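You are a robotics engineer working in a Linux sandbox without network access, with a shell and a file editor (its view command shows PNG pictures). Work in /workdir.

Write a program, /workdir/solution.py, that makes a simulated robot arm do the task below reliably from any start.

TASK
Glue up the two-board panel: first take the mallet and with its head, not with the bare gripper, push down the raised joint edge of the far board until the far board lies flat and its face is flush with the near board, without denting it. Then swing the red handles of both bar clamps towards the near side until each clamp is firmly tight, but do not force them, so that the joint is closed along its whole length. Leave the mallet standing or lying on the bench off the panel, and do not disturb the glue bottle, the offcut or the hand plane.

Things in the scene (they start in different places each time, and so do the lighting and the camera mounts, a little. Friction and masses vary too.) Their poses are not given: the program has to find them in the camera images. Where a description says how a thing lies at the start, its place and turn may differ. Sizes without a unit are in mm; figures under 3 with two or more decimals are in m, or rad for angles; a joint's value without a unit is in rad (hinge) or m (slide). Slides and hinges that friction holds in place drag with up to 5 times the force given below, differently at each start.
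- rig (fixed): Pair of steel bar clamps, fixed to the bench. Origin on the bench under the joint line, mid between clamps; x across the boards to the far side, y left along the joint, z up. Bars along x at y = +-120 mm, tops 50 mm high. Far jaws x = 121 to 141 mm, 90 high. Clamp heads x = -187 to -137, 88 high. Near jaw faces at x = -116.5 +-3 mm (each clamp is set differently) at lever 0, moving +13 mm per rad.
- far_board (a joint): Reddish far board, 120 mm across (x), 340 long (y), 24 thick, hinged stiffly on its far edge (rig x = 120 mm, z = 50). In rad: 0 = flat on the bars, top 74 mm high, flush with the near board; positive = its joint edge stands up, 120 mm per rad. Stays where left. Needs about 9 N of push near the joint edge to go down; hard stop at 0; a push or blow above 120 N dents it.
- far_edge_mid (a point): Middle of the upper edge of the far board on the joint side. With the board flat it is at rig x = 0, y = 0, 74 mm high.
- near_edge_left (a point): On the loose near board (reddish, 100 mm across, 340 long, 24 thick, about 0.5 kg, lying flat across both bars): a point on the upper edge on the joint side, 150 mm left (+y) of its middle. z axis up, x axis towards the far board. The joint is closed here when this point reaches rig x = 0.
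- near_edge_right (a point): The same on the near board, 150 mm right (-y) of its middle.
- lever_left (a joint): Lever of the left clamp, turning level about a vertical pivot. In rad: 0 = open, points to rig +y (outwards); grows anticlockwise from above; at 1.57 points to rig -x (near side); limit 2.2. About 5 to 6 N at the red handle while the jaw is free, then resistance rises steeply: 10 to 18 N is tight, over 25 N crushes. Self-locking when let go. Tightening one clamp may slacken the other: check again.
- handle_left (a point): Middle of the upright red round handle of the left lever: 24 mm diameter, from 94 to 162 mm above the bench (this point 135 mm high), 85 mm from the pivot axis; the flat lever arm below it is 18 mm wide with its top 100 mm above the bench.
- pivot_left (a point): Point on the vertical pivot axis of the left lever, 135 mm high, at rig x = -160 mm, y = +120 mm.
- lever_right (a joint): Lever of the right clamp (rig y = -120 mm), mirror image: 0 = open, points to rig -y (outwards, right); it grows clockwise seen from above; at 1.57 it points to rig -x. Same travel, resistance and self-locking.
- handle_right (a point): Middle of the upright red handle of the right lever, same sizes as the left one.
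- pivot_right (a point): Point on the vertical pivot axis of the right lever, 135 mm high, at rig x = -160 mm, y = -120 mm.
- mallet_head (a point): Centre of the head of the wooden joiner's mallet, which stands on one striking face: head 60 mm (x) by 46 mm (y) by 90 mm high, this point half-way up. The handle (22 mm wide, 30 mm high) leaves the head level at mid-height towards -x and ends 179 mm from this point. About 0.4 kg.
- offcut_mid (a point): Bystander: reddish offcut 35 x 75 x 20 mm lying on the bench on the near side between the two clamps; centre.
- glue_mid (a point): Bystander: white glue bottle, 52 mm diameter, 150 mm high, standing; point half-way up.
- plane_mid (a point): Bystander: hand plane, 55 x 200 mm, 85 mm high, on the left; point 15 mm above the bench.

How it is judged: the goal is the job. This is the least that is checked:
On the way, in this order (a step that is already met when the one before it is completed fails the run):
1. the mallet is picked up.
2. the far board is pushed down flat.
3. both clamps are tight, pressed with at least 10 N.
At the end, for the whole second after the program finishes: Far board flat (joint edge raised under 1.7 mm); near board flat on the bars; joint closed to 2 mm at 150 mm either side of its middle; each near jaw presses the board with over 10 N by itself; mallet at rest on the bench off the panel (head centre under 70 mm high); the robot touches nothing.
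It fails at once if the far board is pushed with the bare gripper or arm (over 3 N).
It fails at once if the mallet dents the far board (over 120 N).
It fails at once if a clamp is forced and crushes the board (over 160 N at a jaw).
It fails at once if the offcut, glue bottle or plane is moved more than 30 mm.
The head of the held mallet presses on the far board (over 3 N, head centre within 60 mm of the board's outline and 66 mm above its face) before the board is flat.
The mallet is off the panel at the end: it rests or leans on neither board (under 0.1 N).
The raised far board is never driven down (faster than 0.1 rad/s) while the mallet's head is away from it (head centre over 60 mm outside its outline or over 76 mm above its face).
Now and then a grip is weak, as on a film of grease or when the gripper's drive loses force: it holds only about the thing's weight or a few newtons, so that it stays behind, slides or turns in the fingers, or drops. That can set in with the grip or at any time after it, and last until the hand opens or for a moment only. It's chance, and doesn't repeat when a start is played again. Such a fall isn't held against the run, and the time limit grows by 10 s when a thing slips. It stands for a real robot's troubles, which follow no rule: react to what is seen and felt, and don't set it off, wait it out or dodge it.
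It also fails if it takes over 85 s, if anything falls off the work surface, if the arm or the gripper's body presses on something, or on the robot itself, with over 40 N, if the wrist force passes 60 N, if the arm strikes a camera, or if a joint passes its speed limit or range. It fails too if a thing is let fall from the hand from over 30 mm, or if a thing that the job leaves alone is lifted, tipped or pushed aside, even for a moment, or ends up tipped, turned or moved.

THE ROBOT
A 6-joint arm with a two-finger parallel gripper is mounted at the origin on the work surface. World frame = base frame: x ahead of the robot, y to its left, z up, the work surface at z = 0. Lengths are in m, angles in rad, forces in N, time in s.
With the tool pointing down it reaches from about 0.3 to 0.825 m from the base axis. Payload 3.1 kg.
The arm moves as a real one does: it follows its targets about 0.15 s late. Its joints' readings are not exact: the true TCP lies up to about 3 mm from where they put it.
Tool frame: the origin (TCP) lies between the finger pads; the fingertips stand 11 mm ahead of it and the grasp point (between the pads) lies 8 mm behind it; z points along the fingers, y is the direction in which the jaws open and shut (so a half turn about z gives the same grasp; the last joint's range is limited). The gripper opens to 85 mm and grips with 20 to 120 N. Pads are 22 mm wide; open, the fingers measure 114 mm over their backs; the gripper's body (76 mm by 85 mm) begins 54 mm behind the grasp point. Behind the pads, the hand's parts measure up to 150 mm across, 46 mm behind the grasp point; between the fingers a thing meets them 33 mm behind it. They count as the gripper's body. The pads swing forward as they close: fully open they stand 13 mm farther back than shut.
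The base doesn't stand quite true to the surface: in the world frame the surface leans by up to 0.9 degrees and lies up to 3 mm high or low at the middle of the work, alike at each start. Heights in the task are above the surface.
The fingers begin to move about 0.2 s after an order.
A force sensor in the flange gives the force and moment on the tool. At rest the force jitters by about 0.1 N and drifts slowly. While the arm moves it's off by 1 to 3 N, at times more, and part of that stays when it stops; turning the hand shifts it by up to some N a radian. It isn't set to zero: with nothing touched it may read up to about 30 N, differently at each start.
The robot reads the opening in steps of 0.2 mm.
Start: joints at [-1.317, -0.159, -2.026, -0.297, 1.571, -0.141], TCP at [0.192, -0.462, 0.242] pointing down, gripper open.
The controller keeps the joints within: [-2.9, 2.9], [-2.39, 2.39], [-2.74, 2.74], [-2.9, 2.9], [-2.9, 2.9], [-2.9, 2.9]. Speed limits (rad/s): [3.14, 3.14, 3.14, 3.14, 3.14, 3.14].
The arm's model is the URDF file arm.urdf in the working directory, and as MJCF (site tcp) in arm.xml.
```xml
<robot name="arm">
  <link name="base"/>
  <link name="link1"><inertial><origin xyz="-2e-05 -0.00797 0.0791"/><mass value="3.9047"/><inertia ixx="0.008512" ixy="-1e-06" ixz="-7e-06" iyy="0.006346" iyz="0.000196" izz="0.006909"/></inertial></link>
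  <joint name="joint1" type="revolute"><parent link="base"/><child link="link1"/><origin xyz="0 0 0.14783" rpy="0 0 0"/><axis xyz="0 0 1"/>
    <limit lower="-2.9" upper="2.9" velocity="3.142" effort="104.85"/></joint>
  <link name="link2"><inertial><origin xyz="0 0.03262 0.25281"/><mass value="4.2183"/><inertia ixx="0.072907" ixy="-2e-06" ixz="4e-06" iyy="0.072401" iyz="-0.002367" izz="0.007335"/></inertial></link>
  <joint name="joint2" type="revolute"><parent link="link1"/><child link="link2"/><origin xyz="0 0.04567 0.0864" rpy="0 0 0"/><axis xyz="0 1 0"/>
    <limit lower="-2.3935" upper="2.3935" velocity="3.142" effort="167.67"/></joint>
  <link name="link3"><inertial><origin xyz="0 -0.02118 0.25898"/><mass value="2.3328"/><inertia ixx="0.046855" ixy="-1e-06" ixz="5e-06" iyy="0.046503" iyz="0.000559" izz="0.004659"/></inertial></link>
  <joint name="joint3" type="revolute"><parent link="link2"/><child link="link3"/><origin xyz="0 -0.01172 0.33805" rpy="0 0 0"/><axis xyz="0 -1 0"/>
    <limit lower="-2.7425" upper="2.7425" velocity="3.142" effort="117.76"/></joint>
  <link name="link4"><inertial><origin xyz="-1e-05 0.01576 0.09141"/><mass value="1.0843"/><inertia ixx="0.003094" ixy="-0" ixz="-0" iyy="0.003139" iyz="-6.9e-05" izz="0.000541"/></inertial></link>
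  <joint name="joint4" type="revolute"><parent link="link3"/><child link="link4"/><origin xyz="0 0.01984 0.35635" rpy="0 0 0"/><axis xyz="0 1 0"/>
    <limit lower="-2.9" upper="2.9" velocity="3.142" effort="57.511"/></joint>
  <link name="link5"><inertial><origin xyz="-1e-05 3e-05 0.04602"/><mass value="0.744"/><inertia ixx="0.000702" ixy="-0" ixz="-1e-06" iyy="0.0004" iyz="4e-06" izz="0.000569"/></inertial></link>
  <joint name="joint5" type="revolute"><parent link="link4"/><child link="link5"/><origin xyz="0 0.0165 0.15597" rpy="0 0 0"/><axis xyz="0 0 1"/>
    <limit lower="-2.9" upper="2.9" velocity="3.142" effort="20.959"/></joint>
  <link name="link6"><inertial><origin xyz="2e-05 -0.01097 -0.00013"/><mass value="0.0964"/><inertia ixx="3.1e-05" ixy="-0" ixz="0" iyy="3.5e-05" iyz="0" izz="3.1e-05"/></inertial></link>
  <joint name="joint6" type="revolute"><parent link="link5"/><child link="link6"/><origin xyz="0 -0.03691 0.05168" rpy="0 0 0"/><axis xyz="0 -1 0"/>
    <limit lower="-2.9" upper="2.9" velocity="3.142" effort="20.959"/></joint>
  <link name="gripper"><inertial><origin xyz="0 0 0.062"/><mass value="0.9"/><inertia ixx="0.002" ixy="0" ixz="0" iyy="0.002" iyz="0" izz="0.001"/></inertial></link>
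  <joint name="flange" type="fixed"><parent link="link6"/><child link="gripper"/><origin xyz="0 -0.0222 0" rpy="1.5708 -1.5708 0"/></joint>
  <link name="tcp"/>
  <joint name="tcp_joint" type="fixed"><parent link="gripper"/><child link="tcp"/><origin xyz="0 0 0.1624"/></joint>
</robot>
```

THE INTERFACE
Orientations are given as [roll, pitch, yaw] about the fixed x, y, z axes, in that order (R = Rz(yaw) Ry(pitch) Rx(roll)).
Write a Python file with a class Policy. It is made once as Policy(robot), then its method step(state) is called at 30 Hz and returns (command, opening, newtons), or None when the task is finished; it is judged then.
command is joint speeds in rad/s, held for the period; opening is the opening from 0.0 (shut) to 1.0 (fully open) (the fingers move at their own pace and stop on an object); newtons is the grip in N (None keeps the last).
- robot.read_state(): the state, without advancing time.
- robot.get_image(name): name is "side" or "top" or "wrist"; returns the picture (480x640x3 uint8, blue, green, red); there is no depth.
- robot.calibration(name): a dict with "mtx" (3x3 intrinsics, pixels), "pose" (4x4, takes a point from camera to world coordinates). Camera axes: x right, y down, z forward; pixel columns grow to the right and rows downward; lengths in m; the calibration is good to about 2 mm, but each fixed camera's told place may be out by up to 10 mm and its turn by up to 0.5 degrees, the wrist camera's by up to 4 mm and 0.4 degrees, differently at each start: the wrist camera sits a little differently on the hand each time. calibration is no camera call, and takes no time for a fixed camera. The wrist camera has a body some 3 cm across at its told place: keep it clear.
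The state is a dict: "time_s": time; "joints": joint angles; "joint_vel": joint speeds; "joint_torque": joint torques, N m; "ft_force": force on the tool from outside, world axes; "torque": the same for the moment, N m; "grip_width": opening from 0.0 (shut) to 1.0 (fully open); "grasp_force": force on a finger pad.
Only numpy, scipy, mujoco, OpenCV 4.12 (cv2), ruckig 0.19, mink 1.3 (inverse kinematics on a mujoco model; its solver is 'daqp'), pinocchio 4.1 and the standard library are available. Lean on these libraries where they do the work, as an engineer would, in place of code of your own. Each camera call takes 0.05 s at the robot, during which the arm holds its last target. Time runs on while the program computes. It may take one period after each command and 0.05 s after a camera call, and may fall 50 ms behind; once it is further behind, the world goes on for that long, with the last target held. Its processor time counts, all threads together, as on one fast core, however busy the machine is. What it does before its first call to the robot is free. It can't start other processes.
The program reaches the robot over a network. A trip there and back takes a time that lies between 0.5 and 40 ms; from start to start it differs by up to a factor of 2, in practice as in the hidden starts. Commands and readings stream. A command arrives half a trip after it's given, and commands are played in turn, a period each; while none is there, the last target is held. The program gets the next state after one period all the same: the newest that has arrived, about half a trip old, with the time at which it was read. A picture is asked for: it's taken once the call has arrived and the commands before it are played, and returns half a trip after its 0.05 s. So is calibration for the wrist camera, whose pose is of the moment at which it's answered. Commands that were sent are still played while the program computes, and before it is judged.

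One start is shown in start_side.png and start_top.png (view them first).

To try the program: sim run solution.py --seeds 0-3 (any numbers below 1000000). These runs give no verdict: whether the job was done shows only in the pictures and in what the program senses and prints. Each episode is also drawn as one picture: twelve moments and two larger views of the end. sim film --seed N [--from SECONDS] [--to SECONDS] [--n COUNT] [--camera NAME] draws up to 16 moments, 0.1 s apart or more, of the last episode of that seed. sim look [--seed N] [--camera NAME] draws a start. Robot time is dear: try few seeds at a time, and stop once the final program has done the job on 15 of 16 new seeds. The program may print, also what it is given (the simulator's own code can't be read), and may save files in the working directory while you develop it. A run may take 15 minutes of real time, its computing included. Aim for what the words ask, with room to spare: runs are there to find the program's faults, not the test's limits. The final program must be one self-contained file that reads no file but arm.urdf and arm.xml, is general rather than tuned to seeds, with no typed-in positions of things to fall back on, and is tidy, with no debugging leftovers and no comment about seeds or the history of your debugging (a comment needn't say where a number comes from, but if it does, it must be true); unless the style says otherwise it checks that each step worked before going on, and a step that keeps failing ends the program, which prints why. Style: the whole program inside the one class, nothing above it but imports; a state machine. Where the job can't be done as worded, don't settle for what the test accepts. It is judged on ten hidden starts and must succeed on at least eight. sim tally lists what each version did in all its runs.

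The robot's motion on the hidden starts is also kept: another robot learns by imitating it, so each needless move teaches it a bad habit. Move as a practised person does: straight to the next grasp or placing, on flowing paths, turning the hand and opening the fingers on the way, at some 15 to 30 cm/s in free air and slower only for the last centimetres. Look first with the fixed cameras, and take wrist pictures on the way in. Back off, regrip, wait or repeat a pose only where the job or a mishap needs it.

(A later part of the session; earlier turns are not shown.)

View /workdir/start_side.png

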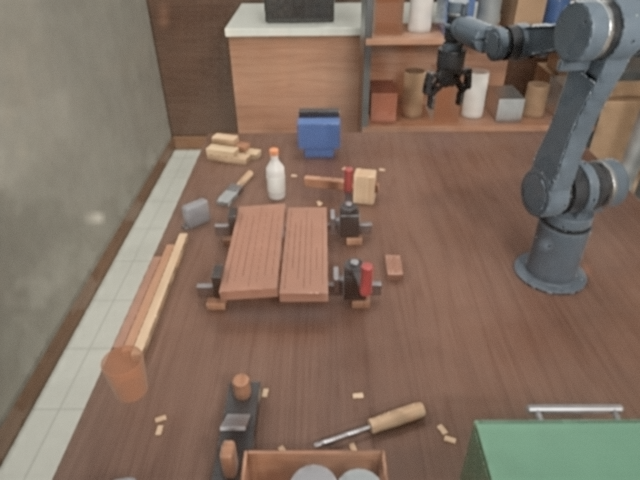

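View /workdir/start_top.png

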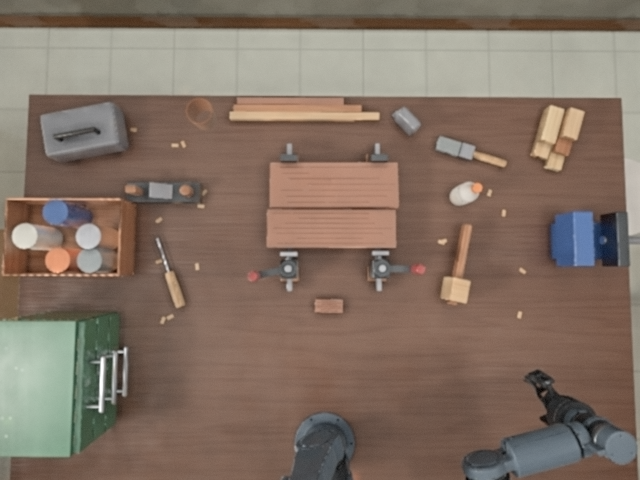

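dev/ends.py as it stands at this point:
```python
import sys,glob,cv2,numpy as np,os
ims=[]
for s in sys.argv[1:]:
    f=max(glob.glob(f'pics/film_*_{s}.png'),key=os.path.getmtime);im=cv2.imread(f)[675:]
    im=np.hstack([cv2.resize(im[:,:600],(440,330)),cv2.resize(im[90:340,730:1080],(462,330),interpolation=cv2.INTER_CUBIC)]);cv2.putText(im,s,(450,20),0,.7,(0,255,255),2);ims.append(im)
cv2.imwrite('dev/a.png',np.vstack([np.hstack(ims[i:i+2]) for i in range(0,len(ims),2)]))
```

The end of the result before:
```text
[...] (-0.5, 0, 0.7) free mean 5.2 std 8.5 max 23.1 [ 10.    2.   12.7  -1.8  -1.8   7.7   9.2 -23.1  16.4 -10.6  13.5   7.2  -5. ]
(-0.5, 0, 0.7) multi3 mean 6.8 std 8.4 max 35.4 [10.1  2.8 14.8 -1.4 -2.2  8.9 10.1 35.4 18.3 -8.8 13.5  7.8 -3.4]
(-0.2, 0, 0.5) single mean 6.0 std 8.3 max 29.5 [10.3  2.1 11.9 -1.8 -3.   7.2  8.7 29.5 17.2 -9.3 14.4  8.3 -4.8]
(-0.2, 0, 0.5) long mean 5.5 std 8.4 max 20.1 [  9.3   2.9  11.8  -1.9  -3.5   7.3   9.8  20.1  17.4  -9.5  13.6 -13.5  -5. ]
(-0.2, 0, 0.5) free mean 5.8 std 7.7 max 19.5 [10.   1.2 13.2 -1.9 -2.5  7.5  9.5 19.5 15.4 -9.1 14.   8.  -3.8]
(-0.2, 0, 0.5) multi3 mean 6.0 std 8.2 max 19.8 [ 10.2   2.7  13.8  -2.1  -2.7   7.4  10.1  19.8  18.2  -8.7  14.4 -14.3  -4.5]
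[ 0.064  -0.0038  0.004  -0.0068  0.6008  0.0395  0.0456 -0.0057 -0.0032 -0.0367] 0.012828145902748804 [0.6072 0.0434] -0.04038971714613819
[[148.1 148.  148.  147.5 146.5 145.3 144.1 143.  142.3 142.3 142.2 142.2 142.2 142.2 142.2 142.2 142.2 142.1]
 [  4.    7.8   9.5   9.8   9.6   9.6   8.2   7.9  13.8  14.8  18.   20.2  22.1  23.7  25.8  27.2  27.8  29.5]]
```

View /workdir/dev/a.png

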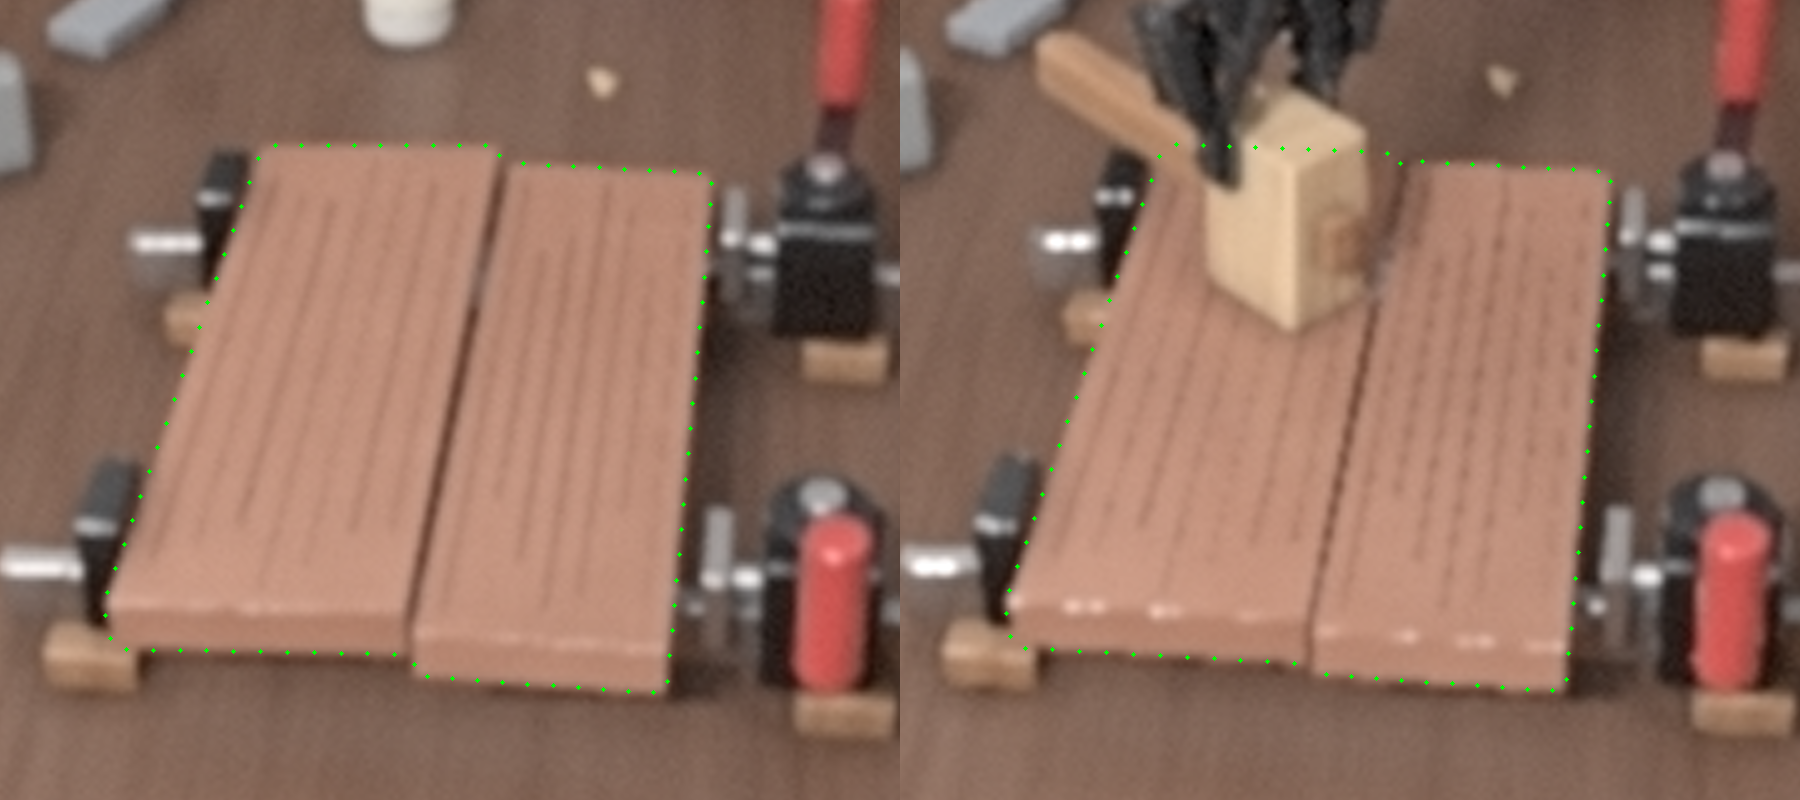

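```bash
cd /workdir; sed -i 's/FLAT = 0.025  # .*/FLAT = 0.035  # rad; the side camera is only a coarse check on the hard stop that is felt/' solution.py; md5sum solution.py; f(){ sim run solution.py --seeds $1 | grep -v -e drawn -e printed: | sed 's/peaks.*: {/{/'; }; f 3004; f 4000-4003; f 4004-4007
```

```text
566c2ba42e638cfb3a1ed683a914673a  solution.py
seed 3004: ran (25.25 s)
  {'wrist_N': 27.59, 'joint_speed': 0.65}
    6.4 s: far board down 5.9 mm, held at 28 N, seen at 0.013 rad
    14.0 s: right clamp tight: 14.8 N at 1.25 rad
    19.4 s: left clamp tight: 15.0 N at 1.33 rad
    23.1 s: right clamp tight: 15.1 N at 1.31 rad
    23.9 s: done
1 run
seed 4000: ran (33.35 s, 0.1 s of it while the program computed)
  {'wrist_N': 27.68, 'joint_speed': 0.57}
    3.3 s: the grip went weak; next: set_back
    13.5 s: far board down 8.3 mm, held at 29 N, seen at 0.005 rad
    22.1 s: right clamp tight: 14.7 N at 1.54 rad
    27.8 s: left clamp tight: 15.0 N at 1.60 rad
    31.2 s: right clamp tight: 14.7 N at 1.56 rad
    32.0 s: done
seed 4001: ran (31.3 s, 0.11 s of it while the program computed)
  {'wrist_N': 26.73, 'joint_speed': 0.61}
    2.9 s: the grip went weak; next: set_back
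    11.3 s: far board down 6.9 mm, held at 28 N, seen at -0.017 rad
    20.1 s: right clamp tight: 15.0 N at 1.54 rad
    25.7 s: left clamp tight: 15.1 N at 1.48 rad
    29.2 s: right clamp tight: 15.6 N at 1.55 rad
    30.0 s: done
seed 4002: ran (25.28 s)
  {'wrist_N': 28.33, 'joint_speed': 0.63}
    6.5 s: far board down 7.0 mm, held at 28 N, seen at 0.000 rad
    13.9 s: right clamp tight: 15.0 N at 1.48 rad
    19.6 s: left clamp tight: 14.9 N at 1.52 rad
    23.2 s: right clamp tight: 15.1 N at 1.46 rad
    24.0 s: done
seed 4003: ran (26.98 s)
  {'wrist_N': 26.9, 'joint_speed': 0.58}
    6.9 s: far board down 5.8 mm, held at 28 N, seen at -0.006 rad
    15.8 s: right clamp tight: 14.8 N at 1.31 rad
    21.1 s: left clamp tight: 14.9 N at 1.22 rad
    24.9 s: right clamp tight: 15.3 N at 1.31 rad
    25.7 s: done
4 run
seed 4004: ran (25.64 s)
  {'wrist_N': 26.5, 'joint_speed': 0.62}
    6.6 s: far board down 8.5 mm, held at 28 N, seen at -0.005 rad
    14.8 s: right clamp tight: 15.1 N at 1.30 rad
    20.0 s: left clamp tight: 15.3 N at 1.37 rad
    23.5 s: right clamp tight: 15.0 N at 1.32 rad
    24.3 s: done
seed 4005: ran (26.41 s)
  {'wrist_N': 27.24, 'joint_speed': 0.62}
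    6.7 s: far board down 6.9 mm, held at 29 N, seen at -0.013 rad
    14.6 s: right clamp tight: 14.9 N at 1.38 rad
    20.7 s: left clamp tight: 14.4 N at 1.63 rad
    24.3 s: right clamp tight: 15.1 N at 1.42 rad
    25.1 s: done
seed 4006: ran (25.42 s)
  {'wrist_N': 26.46, 'joint_speed': 0.56}
    6.6 s: far board down 5.3 mm, held at 28 N, seen at 0.004 rad
    14.4 s: right clamp tight: 14.7 N at 1.62 rad
    20.0 s: left clamp tight: 15.5 N at 1.52 rad
    23.3 s: right clamp tight: 15.3 N at 1.58 rad
    24.1 s: done
seed 4007: ran (24.68 s)
  {'wrist_N': 28.08, 'joint_speed': 0.64}
    6.2 s: far board down 7.6 mm, held at 29 N, seen at 0.010 rad
    13.7 s: right clamp tight: 15.1 N at 1.33 rad
    19.1 s: left clamp tight: 15.0 N at 1.47 rad
    22.6 s: right clamp tight: 15.1 N at 1.35 rad
    23.4 s: done
4 run
```

```bash
cd /workdir; f(){ sim run solution.py --seeds $1 | grep -v -e drawn -e printed: | sed 's/peaks.*: {/{/'; }; f 4008-4011; f 4012-4015; python3 dev/ends.py $(seq 4000 4007); cp dev/a.png dev/b.png; python3 dev/ends.py $(seq 4008 4015)
```

View /workdir/dev/b.png

View /workdir/dev/a.png

```text
seed 4008: ran (25.41 s)
  {'wrist_N': 27.04, 'joint_speed': 0.59}
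    6.4 s: far board down 9.5 mm, held at 28 N, seen at 0.012 rad
    14.0 s: right clamp tight: 14.8 N at 1.49 rad
    19.8 s: left clamp tight: 15.1 N at 1.63 rad
    23.3 s: right clamp tight: 14.9 N at 1.53 rad
    24.1 s: done
seed 4009: ran (25.05 s)
  {'wrist_N': 26.94, 'joint_speed': 0.61}
    6.8 s: far board down 10.0 mm, held at 28 N, seen at -0.008 rad
    13.9 s: right clamp tight: 14.7 N at 1.24 rad
    19.3 s: left clamp tight: 15.3 N at 1.33 rad
    22.9 s: right clamp tight: 15.2 N at 1.24 rad
    23.8 s: done
seed 4010: ran (25.37 s)
  {'wrist_N': 26.55, 'joint_speed': 0.62}
    6.7 s: far board down 7.2 mm, held at 29 N, seen at 0.005 rad
    14.0 s: right clamp tight: 14.8 N at 1.27 rad
    19.6 s: left clamp tight: 15.4 N at 1.37 rad
    23.3 s: right clamp tight: 14.8 N at 1.25 rad
    24.1 s: done
seed 4011: ran (27.37 s, 0.11 s of it while the program computed)
  {'wrist_N': 26.35, 'joint_speed': 0.58}
    6.7 s: far board down 7.8 mm, held at 28 N, seen at 0.002 rad
    9.6 s: the mallet may not stand as planned; next: regrip
    16.0 s: right clamp tight: 15.0 N at 1.67 rad
    21.9 s: left clamp tight: 14.6 N at 1.60 rad
    25.3 s: right clamp tight: 16.0 N at 1.65 rad
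    26.1 s: done
4 run
seed 4012: ran (25.02 s)
  {'wrist_N': 27.56, 'joint_speed': 0.6}
    6.7 s: far board down 6.1 mm, held at 28 N, seen at 0.012 rad
    13.9 s: right clamp tight: 14.6 N at 1.22 rad
    19.3 s: left clamp tight: 15.3 N at 1.33 rad
    22.9 s: right clamp tight: 14.5 N at 1.19 rad
    23.7 s: done
seed 4013: ran (26.47 s)
  {'wrist_N': 27.53, 'joint_speed': 0.58}
    6.6 s: far board down 7.3 mm, held at 29 N, seen at -0.010 rad
    15.3 s: right clamp tight: 14.7 N at 1.42 rad
    20.8 s: left clamp tight: 15.1 N at 1.49 rad
    24.4 s: right clamp tight: 14.8 N at 1.44 rad
    25.2 s: done
seed 4014: ran (26.54 s)
  {'wrist_N': 26.21, 'joint_speed': 0.59}
    7.4 s: far board down 8.1 mm, held at 28 N, seen at -0.003 rad
    15.6 s: right clamp tight: 15.5 N at 1.37 rad
    20.7 s: left clamp tight: 15.0 N at 1.28 rad
    24.4 s: right clamp tight: 15.4 N at 1.39 rad
    25.2 s: done
seed 4015: ran (26.47 s)
  {'wrist_N': 28.3, 'joint_speed': 0.6}
    6.7 s: far board down 8.3 mm, held at 29 N, seen at -0.006 rad
    15.5 s: right clamp tight: 15.1 N at 1.46 rad
    20.6 s: left clamp tight: 15.0 N at 1.24 rad
    24.4 s: right clamp tight: 15.3 N at 1.53 rad
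    25.2 s: done
4 run
```

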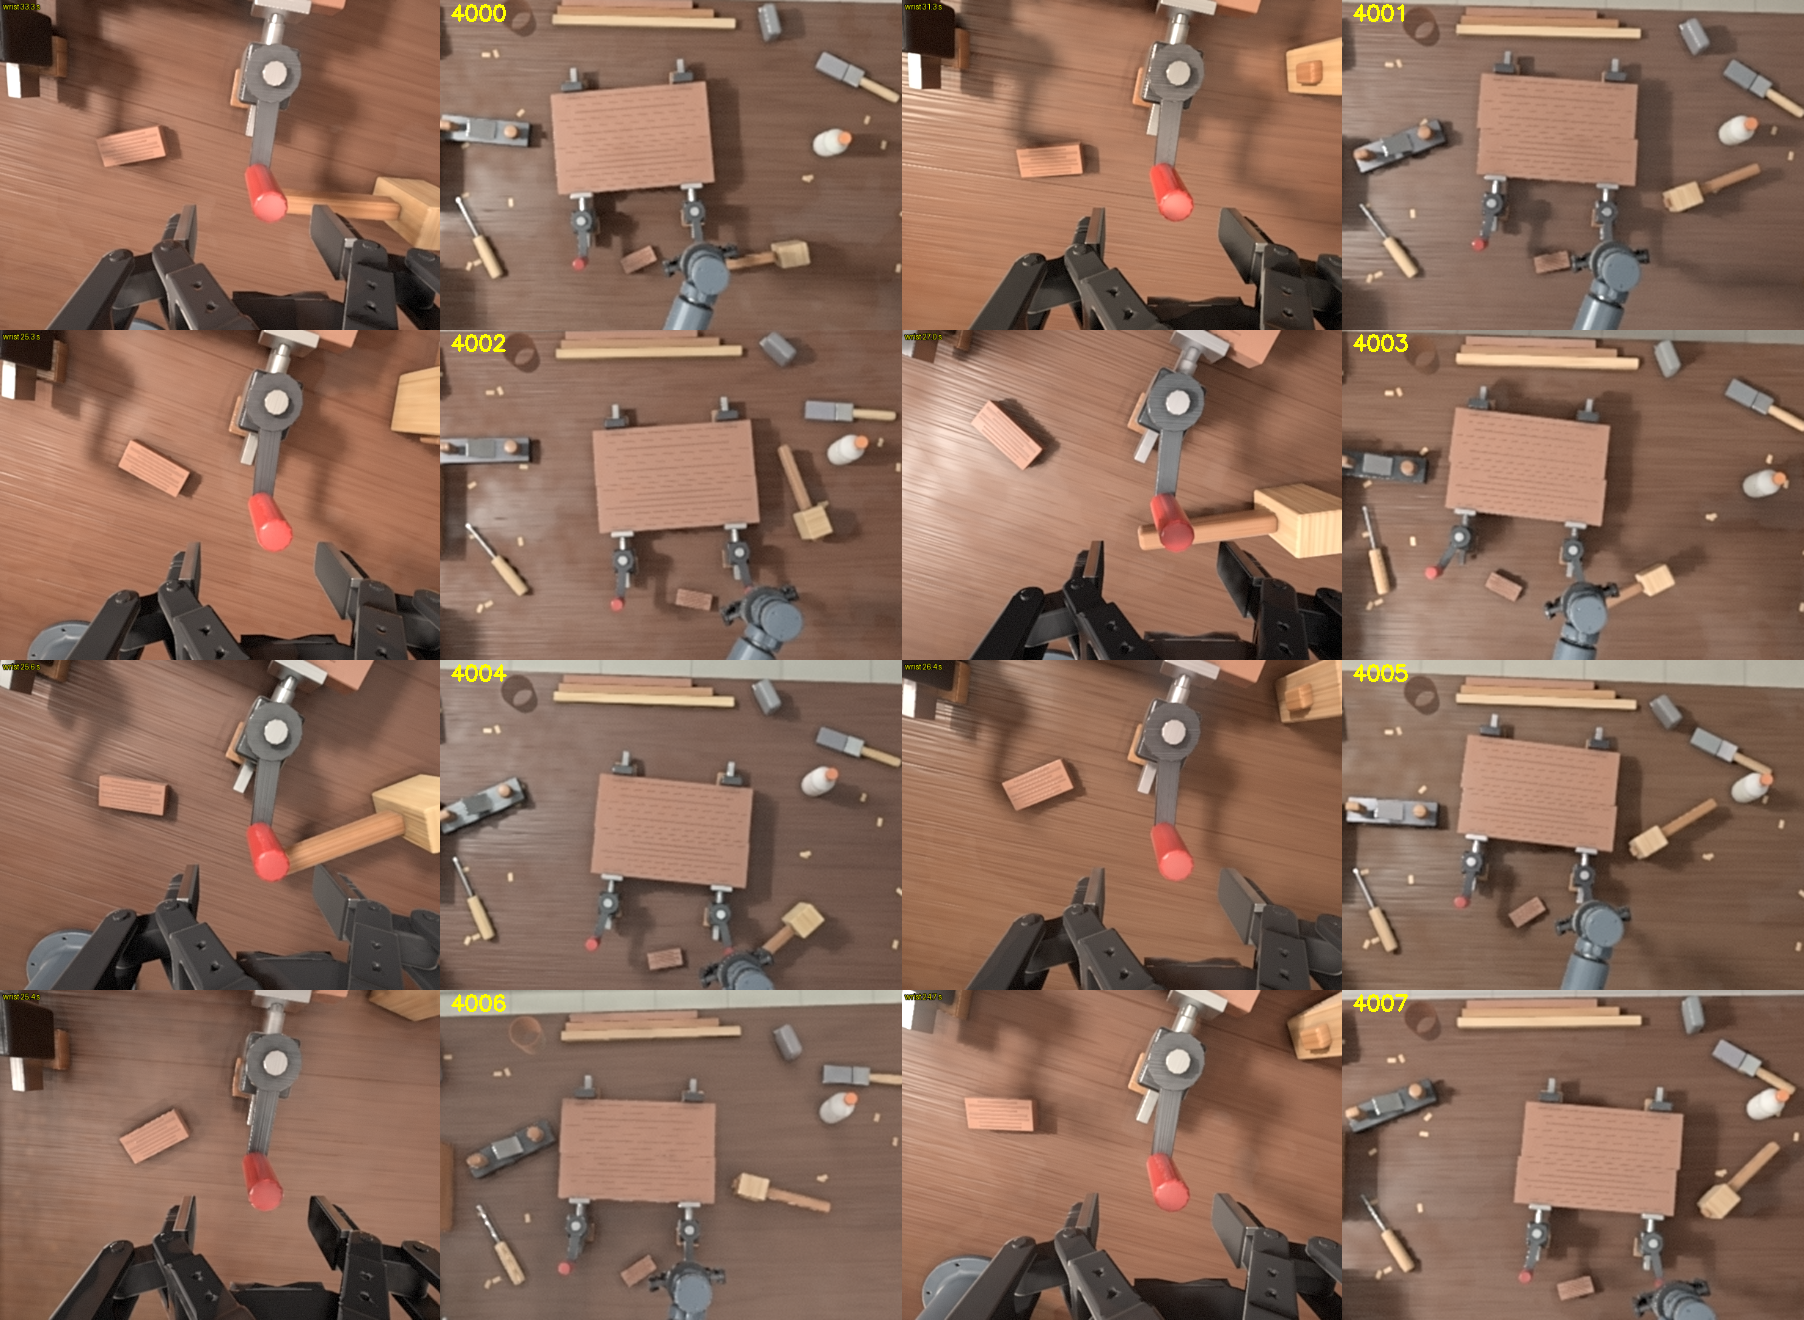

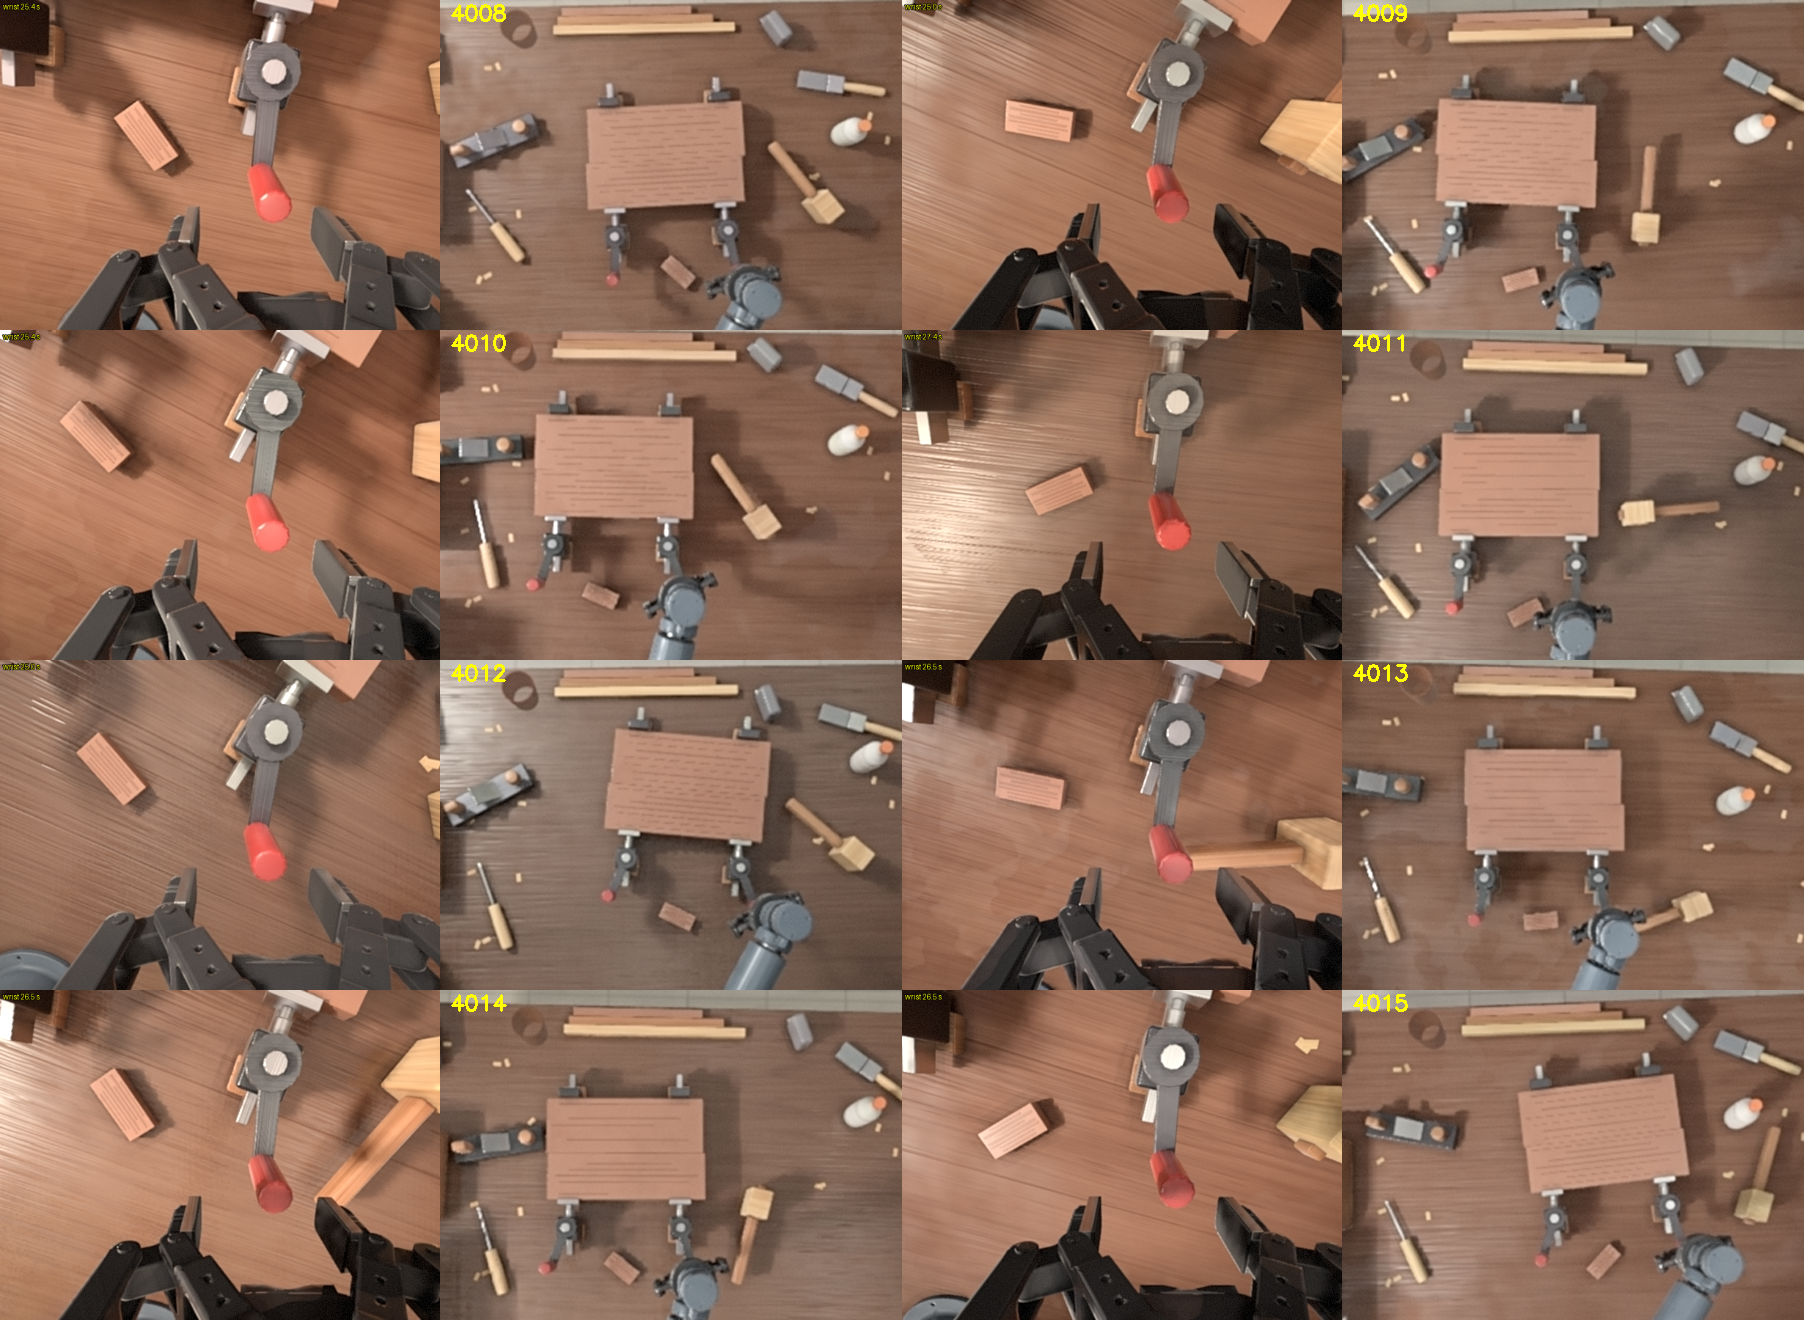

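```bash
cd /workdir && md5sum solution.py && sim tally | tail -40
```

```text
566c2ba42e638cfb3a1ed683a914673a  solution.py
versions 1-4: 15 runs
version 5, dev/t.py: 4 runs, on seeds 0,3,8-9; peak wrist force 27 N, highest fall 0 mm, largest shift of a thing to be left alone 0 mm
version 6, dev/t.py: 4 runs, on seeds 0,3,8-9; peak wrist force 61 N, highest fall 104 mm, largest shift of a thing to be left alone 0 mm
version 7, dev/t.py: 4 runs, on seeds 0,3,8-9; peak wrist force 46 N, highest fall 55 mm, largest shift of a thing to be left alone 0 mm
version 8, dev/t.py: 4 runs, on seeds 107,121,127,133; peak wrist force 29 N, highest fall 0 mm, largest shift of a thing to be left alone 0 mm
version 9, dev/t.py: 4 runs, on seeds 107,121,127,133; peak wrist force 29 N, highest fall 36 mm, largest shift of a thing to be left alone 0 mm
version 10, solution.py: 8 runs, on seeds 2000-2007; peak wrist force 28 N, highest fall 0 mm, largest shift of a thing to be left alone 0 mm
version 11, dev/t.py: 2 runs, on seeds 2001,2007; peak wrist force 27 N, highest fall 0 mm, largest shift of a thing to be left alone 0 mm
version 12, dev/t2.py: 2 runs, on seeds 127,2001; peak wrist force 2 N, highest fall 0 mm, largest shift of a thing to be left alone 0 mm
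version 13, dev/t.py: 2 runs, on seeds 133,2001; peak wrist force 26 N, highest fall 0 mm, largest shift of a thing to be left alone 0 mm
version 14, solution.py: 8 runs, on seeds 3000-3007; peak wrist force 52 N, highest fall 0 mm, largest shift of a thing to be left alone 0 mm
version 15, dev/t.py: 1 runs, on seeds 3004; peak wrist force 28 N, highest fall 0 mm, largest shift of a thing to be left alone 0 mm
version 16, solution.py as it stands: 17 runs, on seeds 3004,4000-4015; peak wrist force 28 N, highest fall 0 mm, largest shift of a thing to be left alone 0 mm
```

```bash
cd /workdir && ls -lt . dev | head -60; grep -rIl "3004" . 2>/dev/null | head; grep -n -i "press\b\|PRESS" solution.py | head -30
```

```text
.:
total 800
drwxr-xr-x 2 agent agent   4096 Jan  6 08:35 pics
-rw-r--r-- 1 agent agent  53946 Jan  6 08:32 solution.py
drwxr-xr-x 2 agent agent   4096 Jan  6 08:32 dev
-rw-r--r-- 1 agent agent   3044 Jan  1  1970 arm.urdf
-rw-r--r-- 1 agent agent   2083 Jan  1  1970 arm.xml
-rw-r--r-- 1 agent agent 373556 Jan  1  1970 start_side.png
-rw-r--r-- 1 agent agent 365086 Jan  1  1970 start_top.png

dev:
total 232580
-rw-r--r-- 1 agent agent  3392734 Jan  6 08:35 a.png
-rw-r--r-- 1 agent agent  3358646 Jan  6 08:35 b.png
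-rw-r--r-- 1 agent agent     1770 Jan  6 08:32 m11.py
-rw-r--r-- 1 agent agent     1089 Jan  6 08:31 m10.py
-rw-r--r-- 1 agent agent      206 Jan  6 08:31 r_903.pkl.txt
-rw-r--r-- 1 agent agent  7512404 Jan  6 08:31 r_903.pkl
-rw-r--r-- 1 agent agent    56112 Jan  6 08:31 t.py
-rw-r--r-- 1 agent agent   108978 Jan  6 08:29 c.png
-rw-r--r-- 1 agent agent      638 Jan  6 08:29 r_950.pkl.txt
-rw-r--r-- 1 agent agent 13445752 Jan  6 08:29 r_950.pkl
-rw-r--r-- 1 agent agent      518 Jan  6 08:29 r_351.pkl.txt
-rw-r--r-- 1 agent agent 11534334 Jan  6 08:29 r_351.pkl
-rw-r--r-- 1 agent agent    53777 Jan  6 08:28 t2.py
-rw-r--r-- 1 agent agent      478 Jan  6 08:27 r_747.pkl.txt
-rw-r--r-- 1 agent agent 11523854 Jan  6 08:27 r_747.pkl
-rw-r--r-- 1 agent agent      429 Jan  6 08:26 ends.py
-rw-r--r-- 1 agent agent     2281 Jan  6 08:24 m9.py
-rw-r--r-- 1 agent agent      498 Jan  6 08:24 r_191.pkl.txt
-rw-r--r-- 1 agent agent 10484052 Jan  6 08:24 r_191.pkl
-rw-r--r-- 1 agent agent      629 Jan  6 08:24 r_675.pkl.txt
-rw-r--r-- 1 agent agent 15130374 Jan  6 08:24 r_675.pkl
-rw-r--r-- 1 agent agent      247 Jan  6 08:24 r_825.pkl.txt
-rw-r--r-- 1 agent agent  8494699 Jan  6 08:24 r_825.pkl
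-rw-r--r-- 1 agent agent     1065 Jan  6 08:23 inj.py
-rw-r--r-- 1 agent agent     2083 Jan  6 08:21 m8.py
-rw-r--r-- 1 agent agent   362295 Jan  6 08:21 look_139.png
-rw-r--r-- 1 agent agent   361589 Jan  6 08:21 look_138.png
-rw-r--r-- 1 agent agent   375311 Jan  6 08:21 look_137.png
-rw-r--r-- 1 agent agent   369067 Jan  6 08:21 look_136.png
-rw-r--r-- 1 agent agent   377901 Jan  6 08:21 look_135.png
-rw-r--r-- 1 agent agent   365569 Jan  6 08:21 look_134.png
-rw-r--r-- 1 agent agent   370329 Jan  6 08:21 look_133.png
-rw-r--r-- 1 agent agent   376779 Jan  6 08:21 look_132.png
-rw-r--r-- 1 agent agent   375055 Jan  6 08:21 look_131.png
-rw-r--r-- 1 agent agent   366829 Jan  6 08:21 look_130.png
-rw-r--r-- 1 agent agent   366867 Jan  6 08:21 look_129.png
-rw-r--r-- 1 agent agent   368969 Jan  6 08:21 look_128.png
-rw-r--r-- 1 agent agent   366424 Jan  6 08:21 look_127.png
-rw-r--r-- 1 agent agent   378381 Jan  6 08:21 look_126.png
-rw-r--r-- 1 agent agent   371005 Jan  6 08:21 look_125.png
-rw-r--r-- 1 agent agent   376534 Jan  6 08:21 look_124.png
-rw-r--r-- 1 agent agent   389641 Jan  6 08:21 look_123.png
-rw-r--r-- 1 agent agent   369687 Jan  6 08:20 look_122.png
-rw-r--r-- 1 agent agent   361334 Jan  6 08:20 look_121.png
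-rw-r--r-- 1 agent agent   363045 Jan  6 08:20 look_120.png
-rw-r--r-- 1 agent agent   373350 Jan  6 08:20 look_119.png
-rw-r--r-- 1 agent agent   369017 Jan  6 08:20 look_118.png
-rw-r--r-- 1 agent agent   369644 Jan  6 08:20 look_117.png
17:        survey -> reach -> grip -> carry -> press -> put_down -> (approach -> tighten) x 3 -> finish
44:    PRESS_LIMIT = 52.0
94:            'press': self._press, 'put_down': self._put_down, 'approach': self._approach, 'tighten': self._tighten,
206:            return 'press'
213:    def _press(self):
218:        limit, touch_z, speed, heights, sliding = self.PRESS_LIMIT, None, 0.0, [], []
227:                limit = np.clip(np.median(sliding[-8:]) + 14.0, 28.0, self.PRESS_LIMIT)
234:                return self._retry('regrip', 'the mallet slid in the fingers while pressing')
380:        # A clamp that had lost all its pressure may, once tight again, have slackened the other.
```

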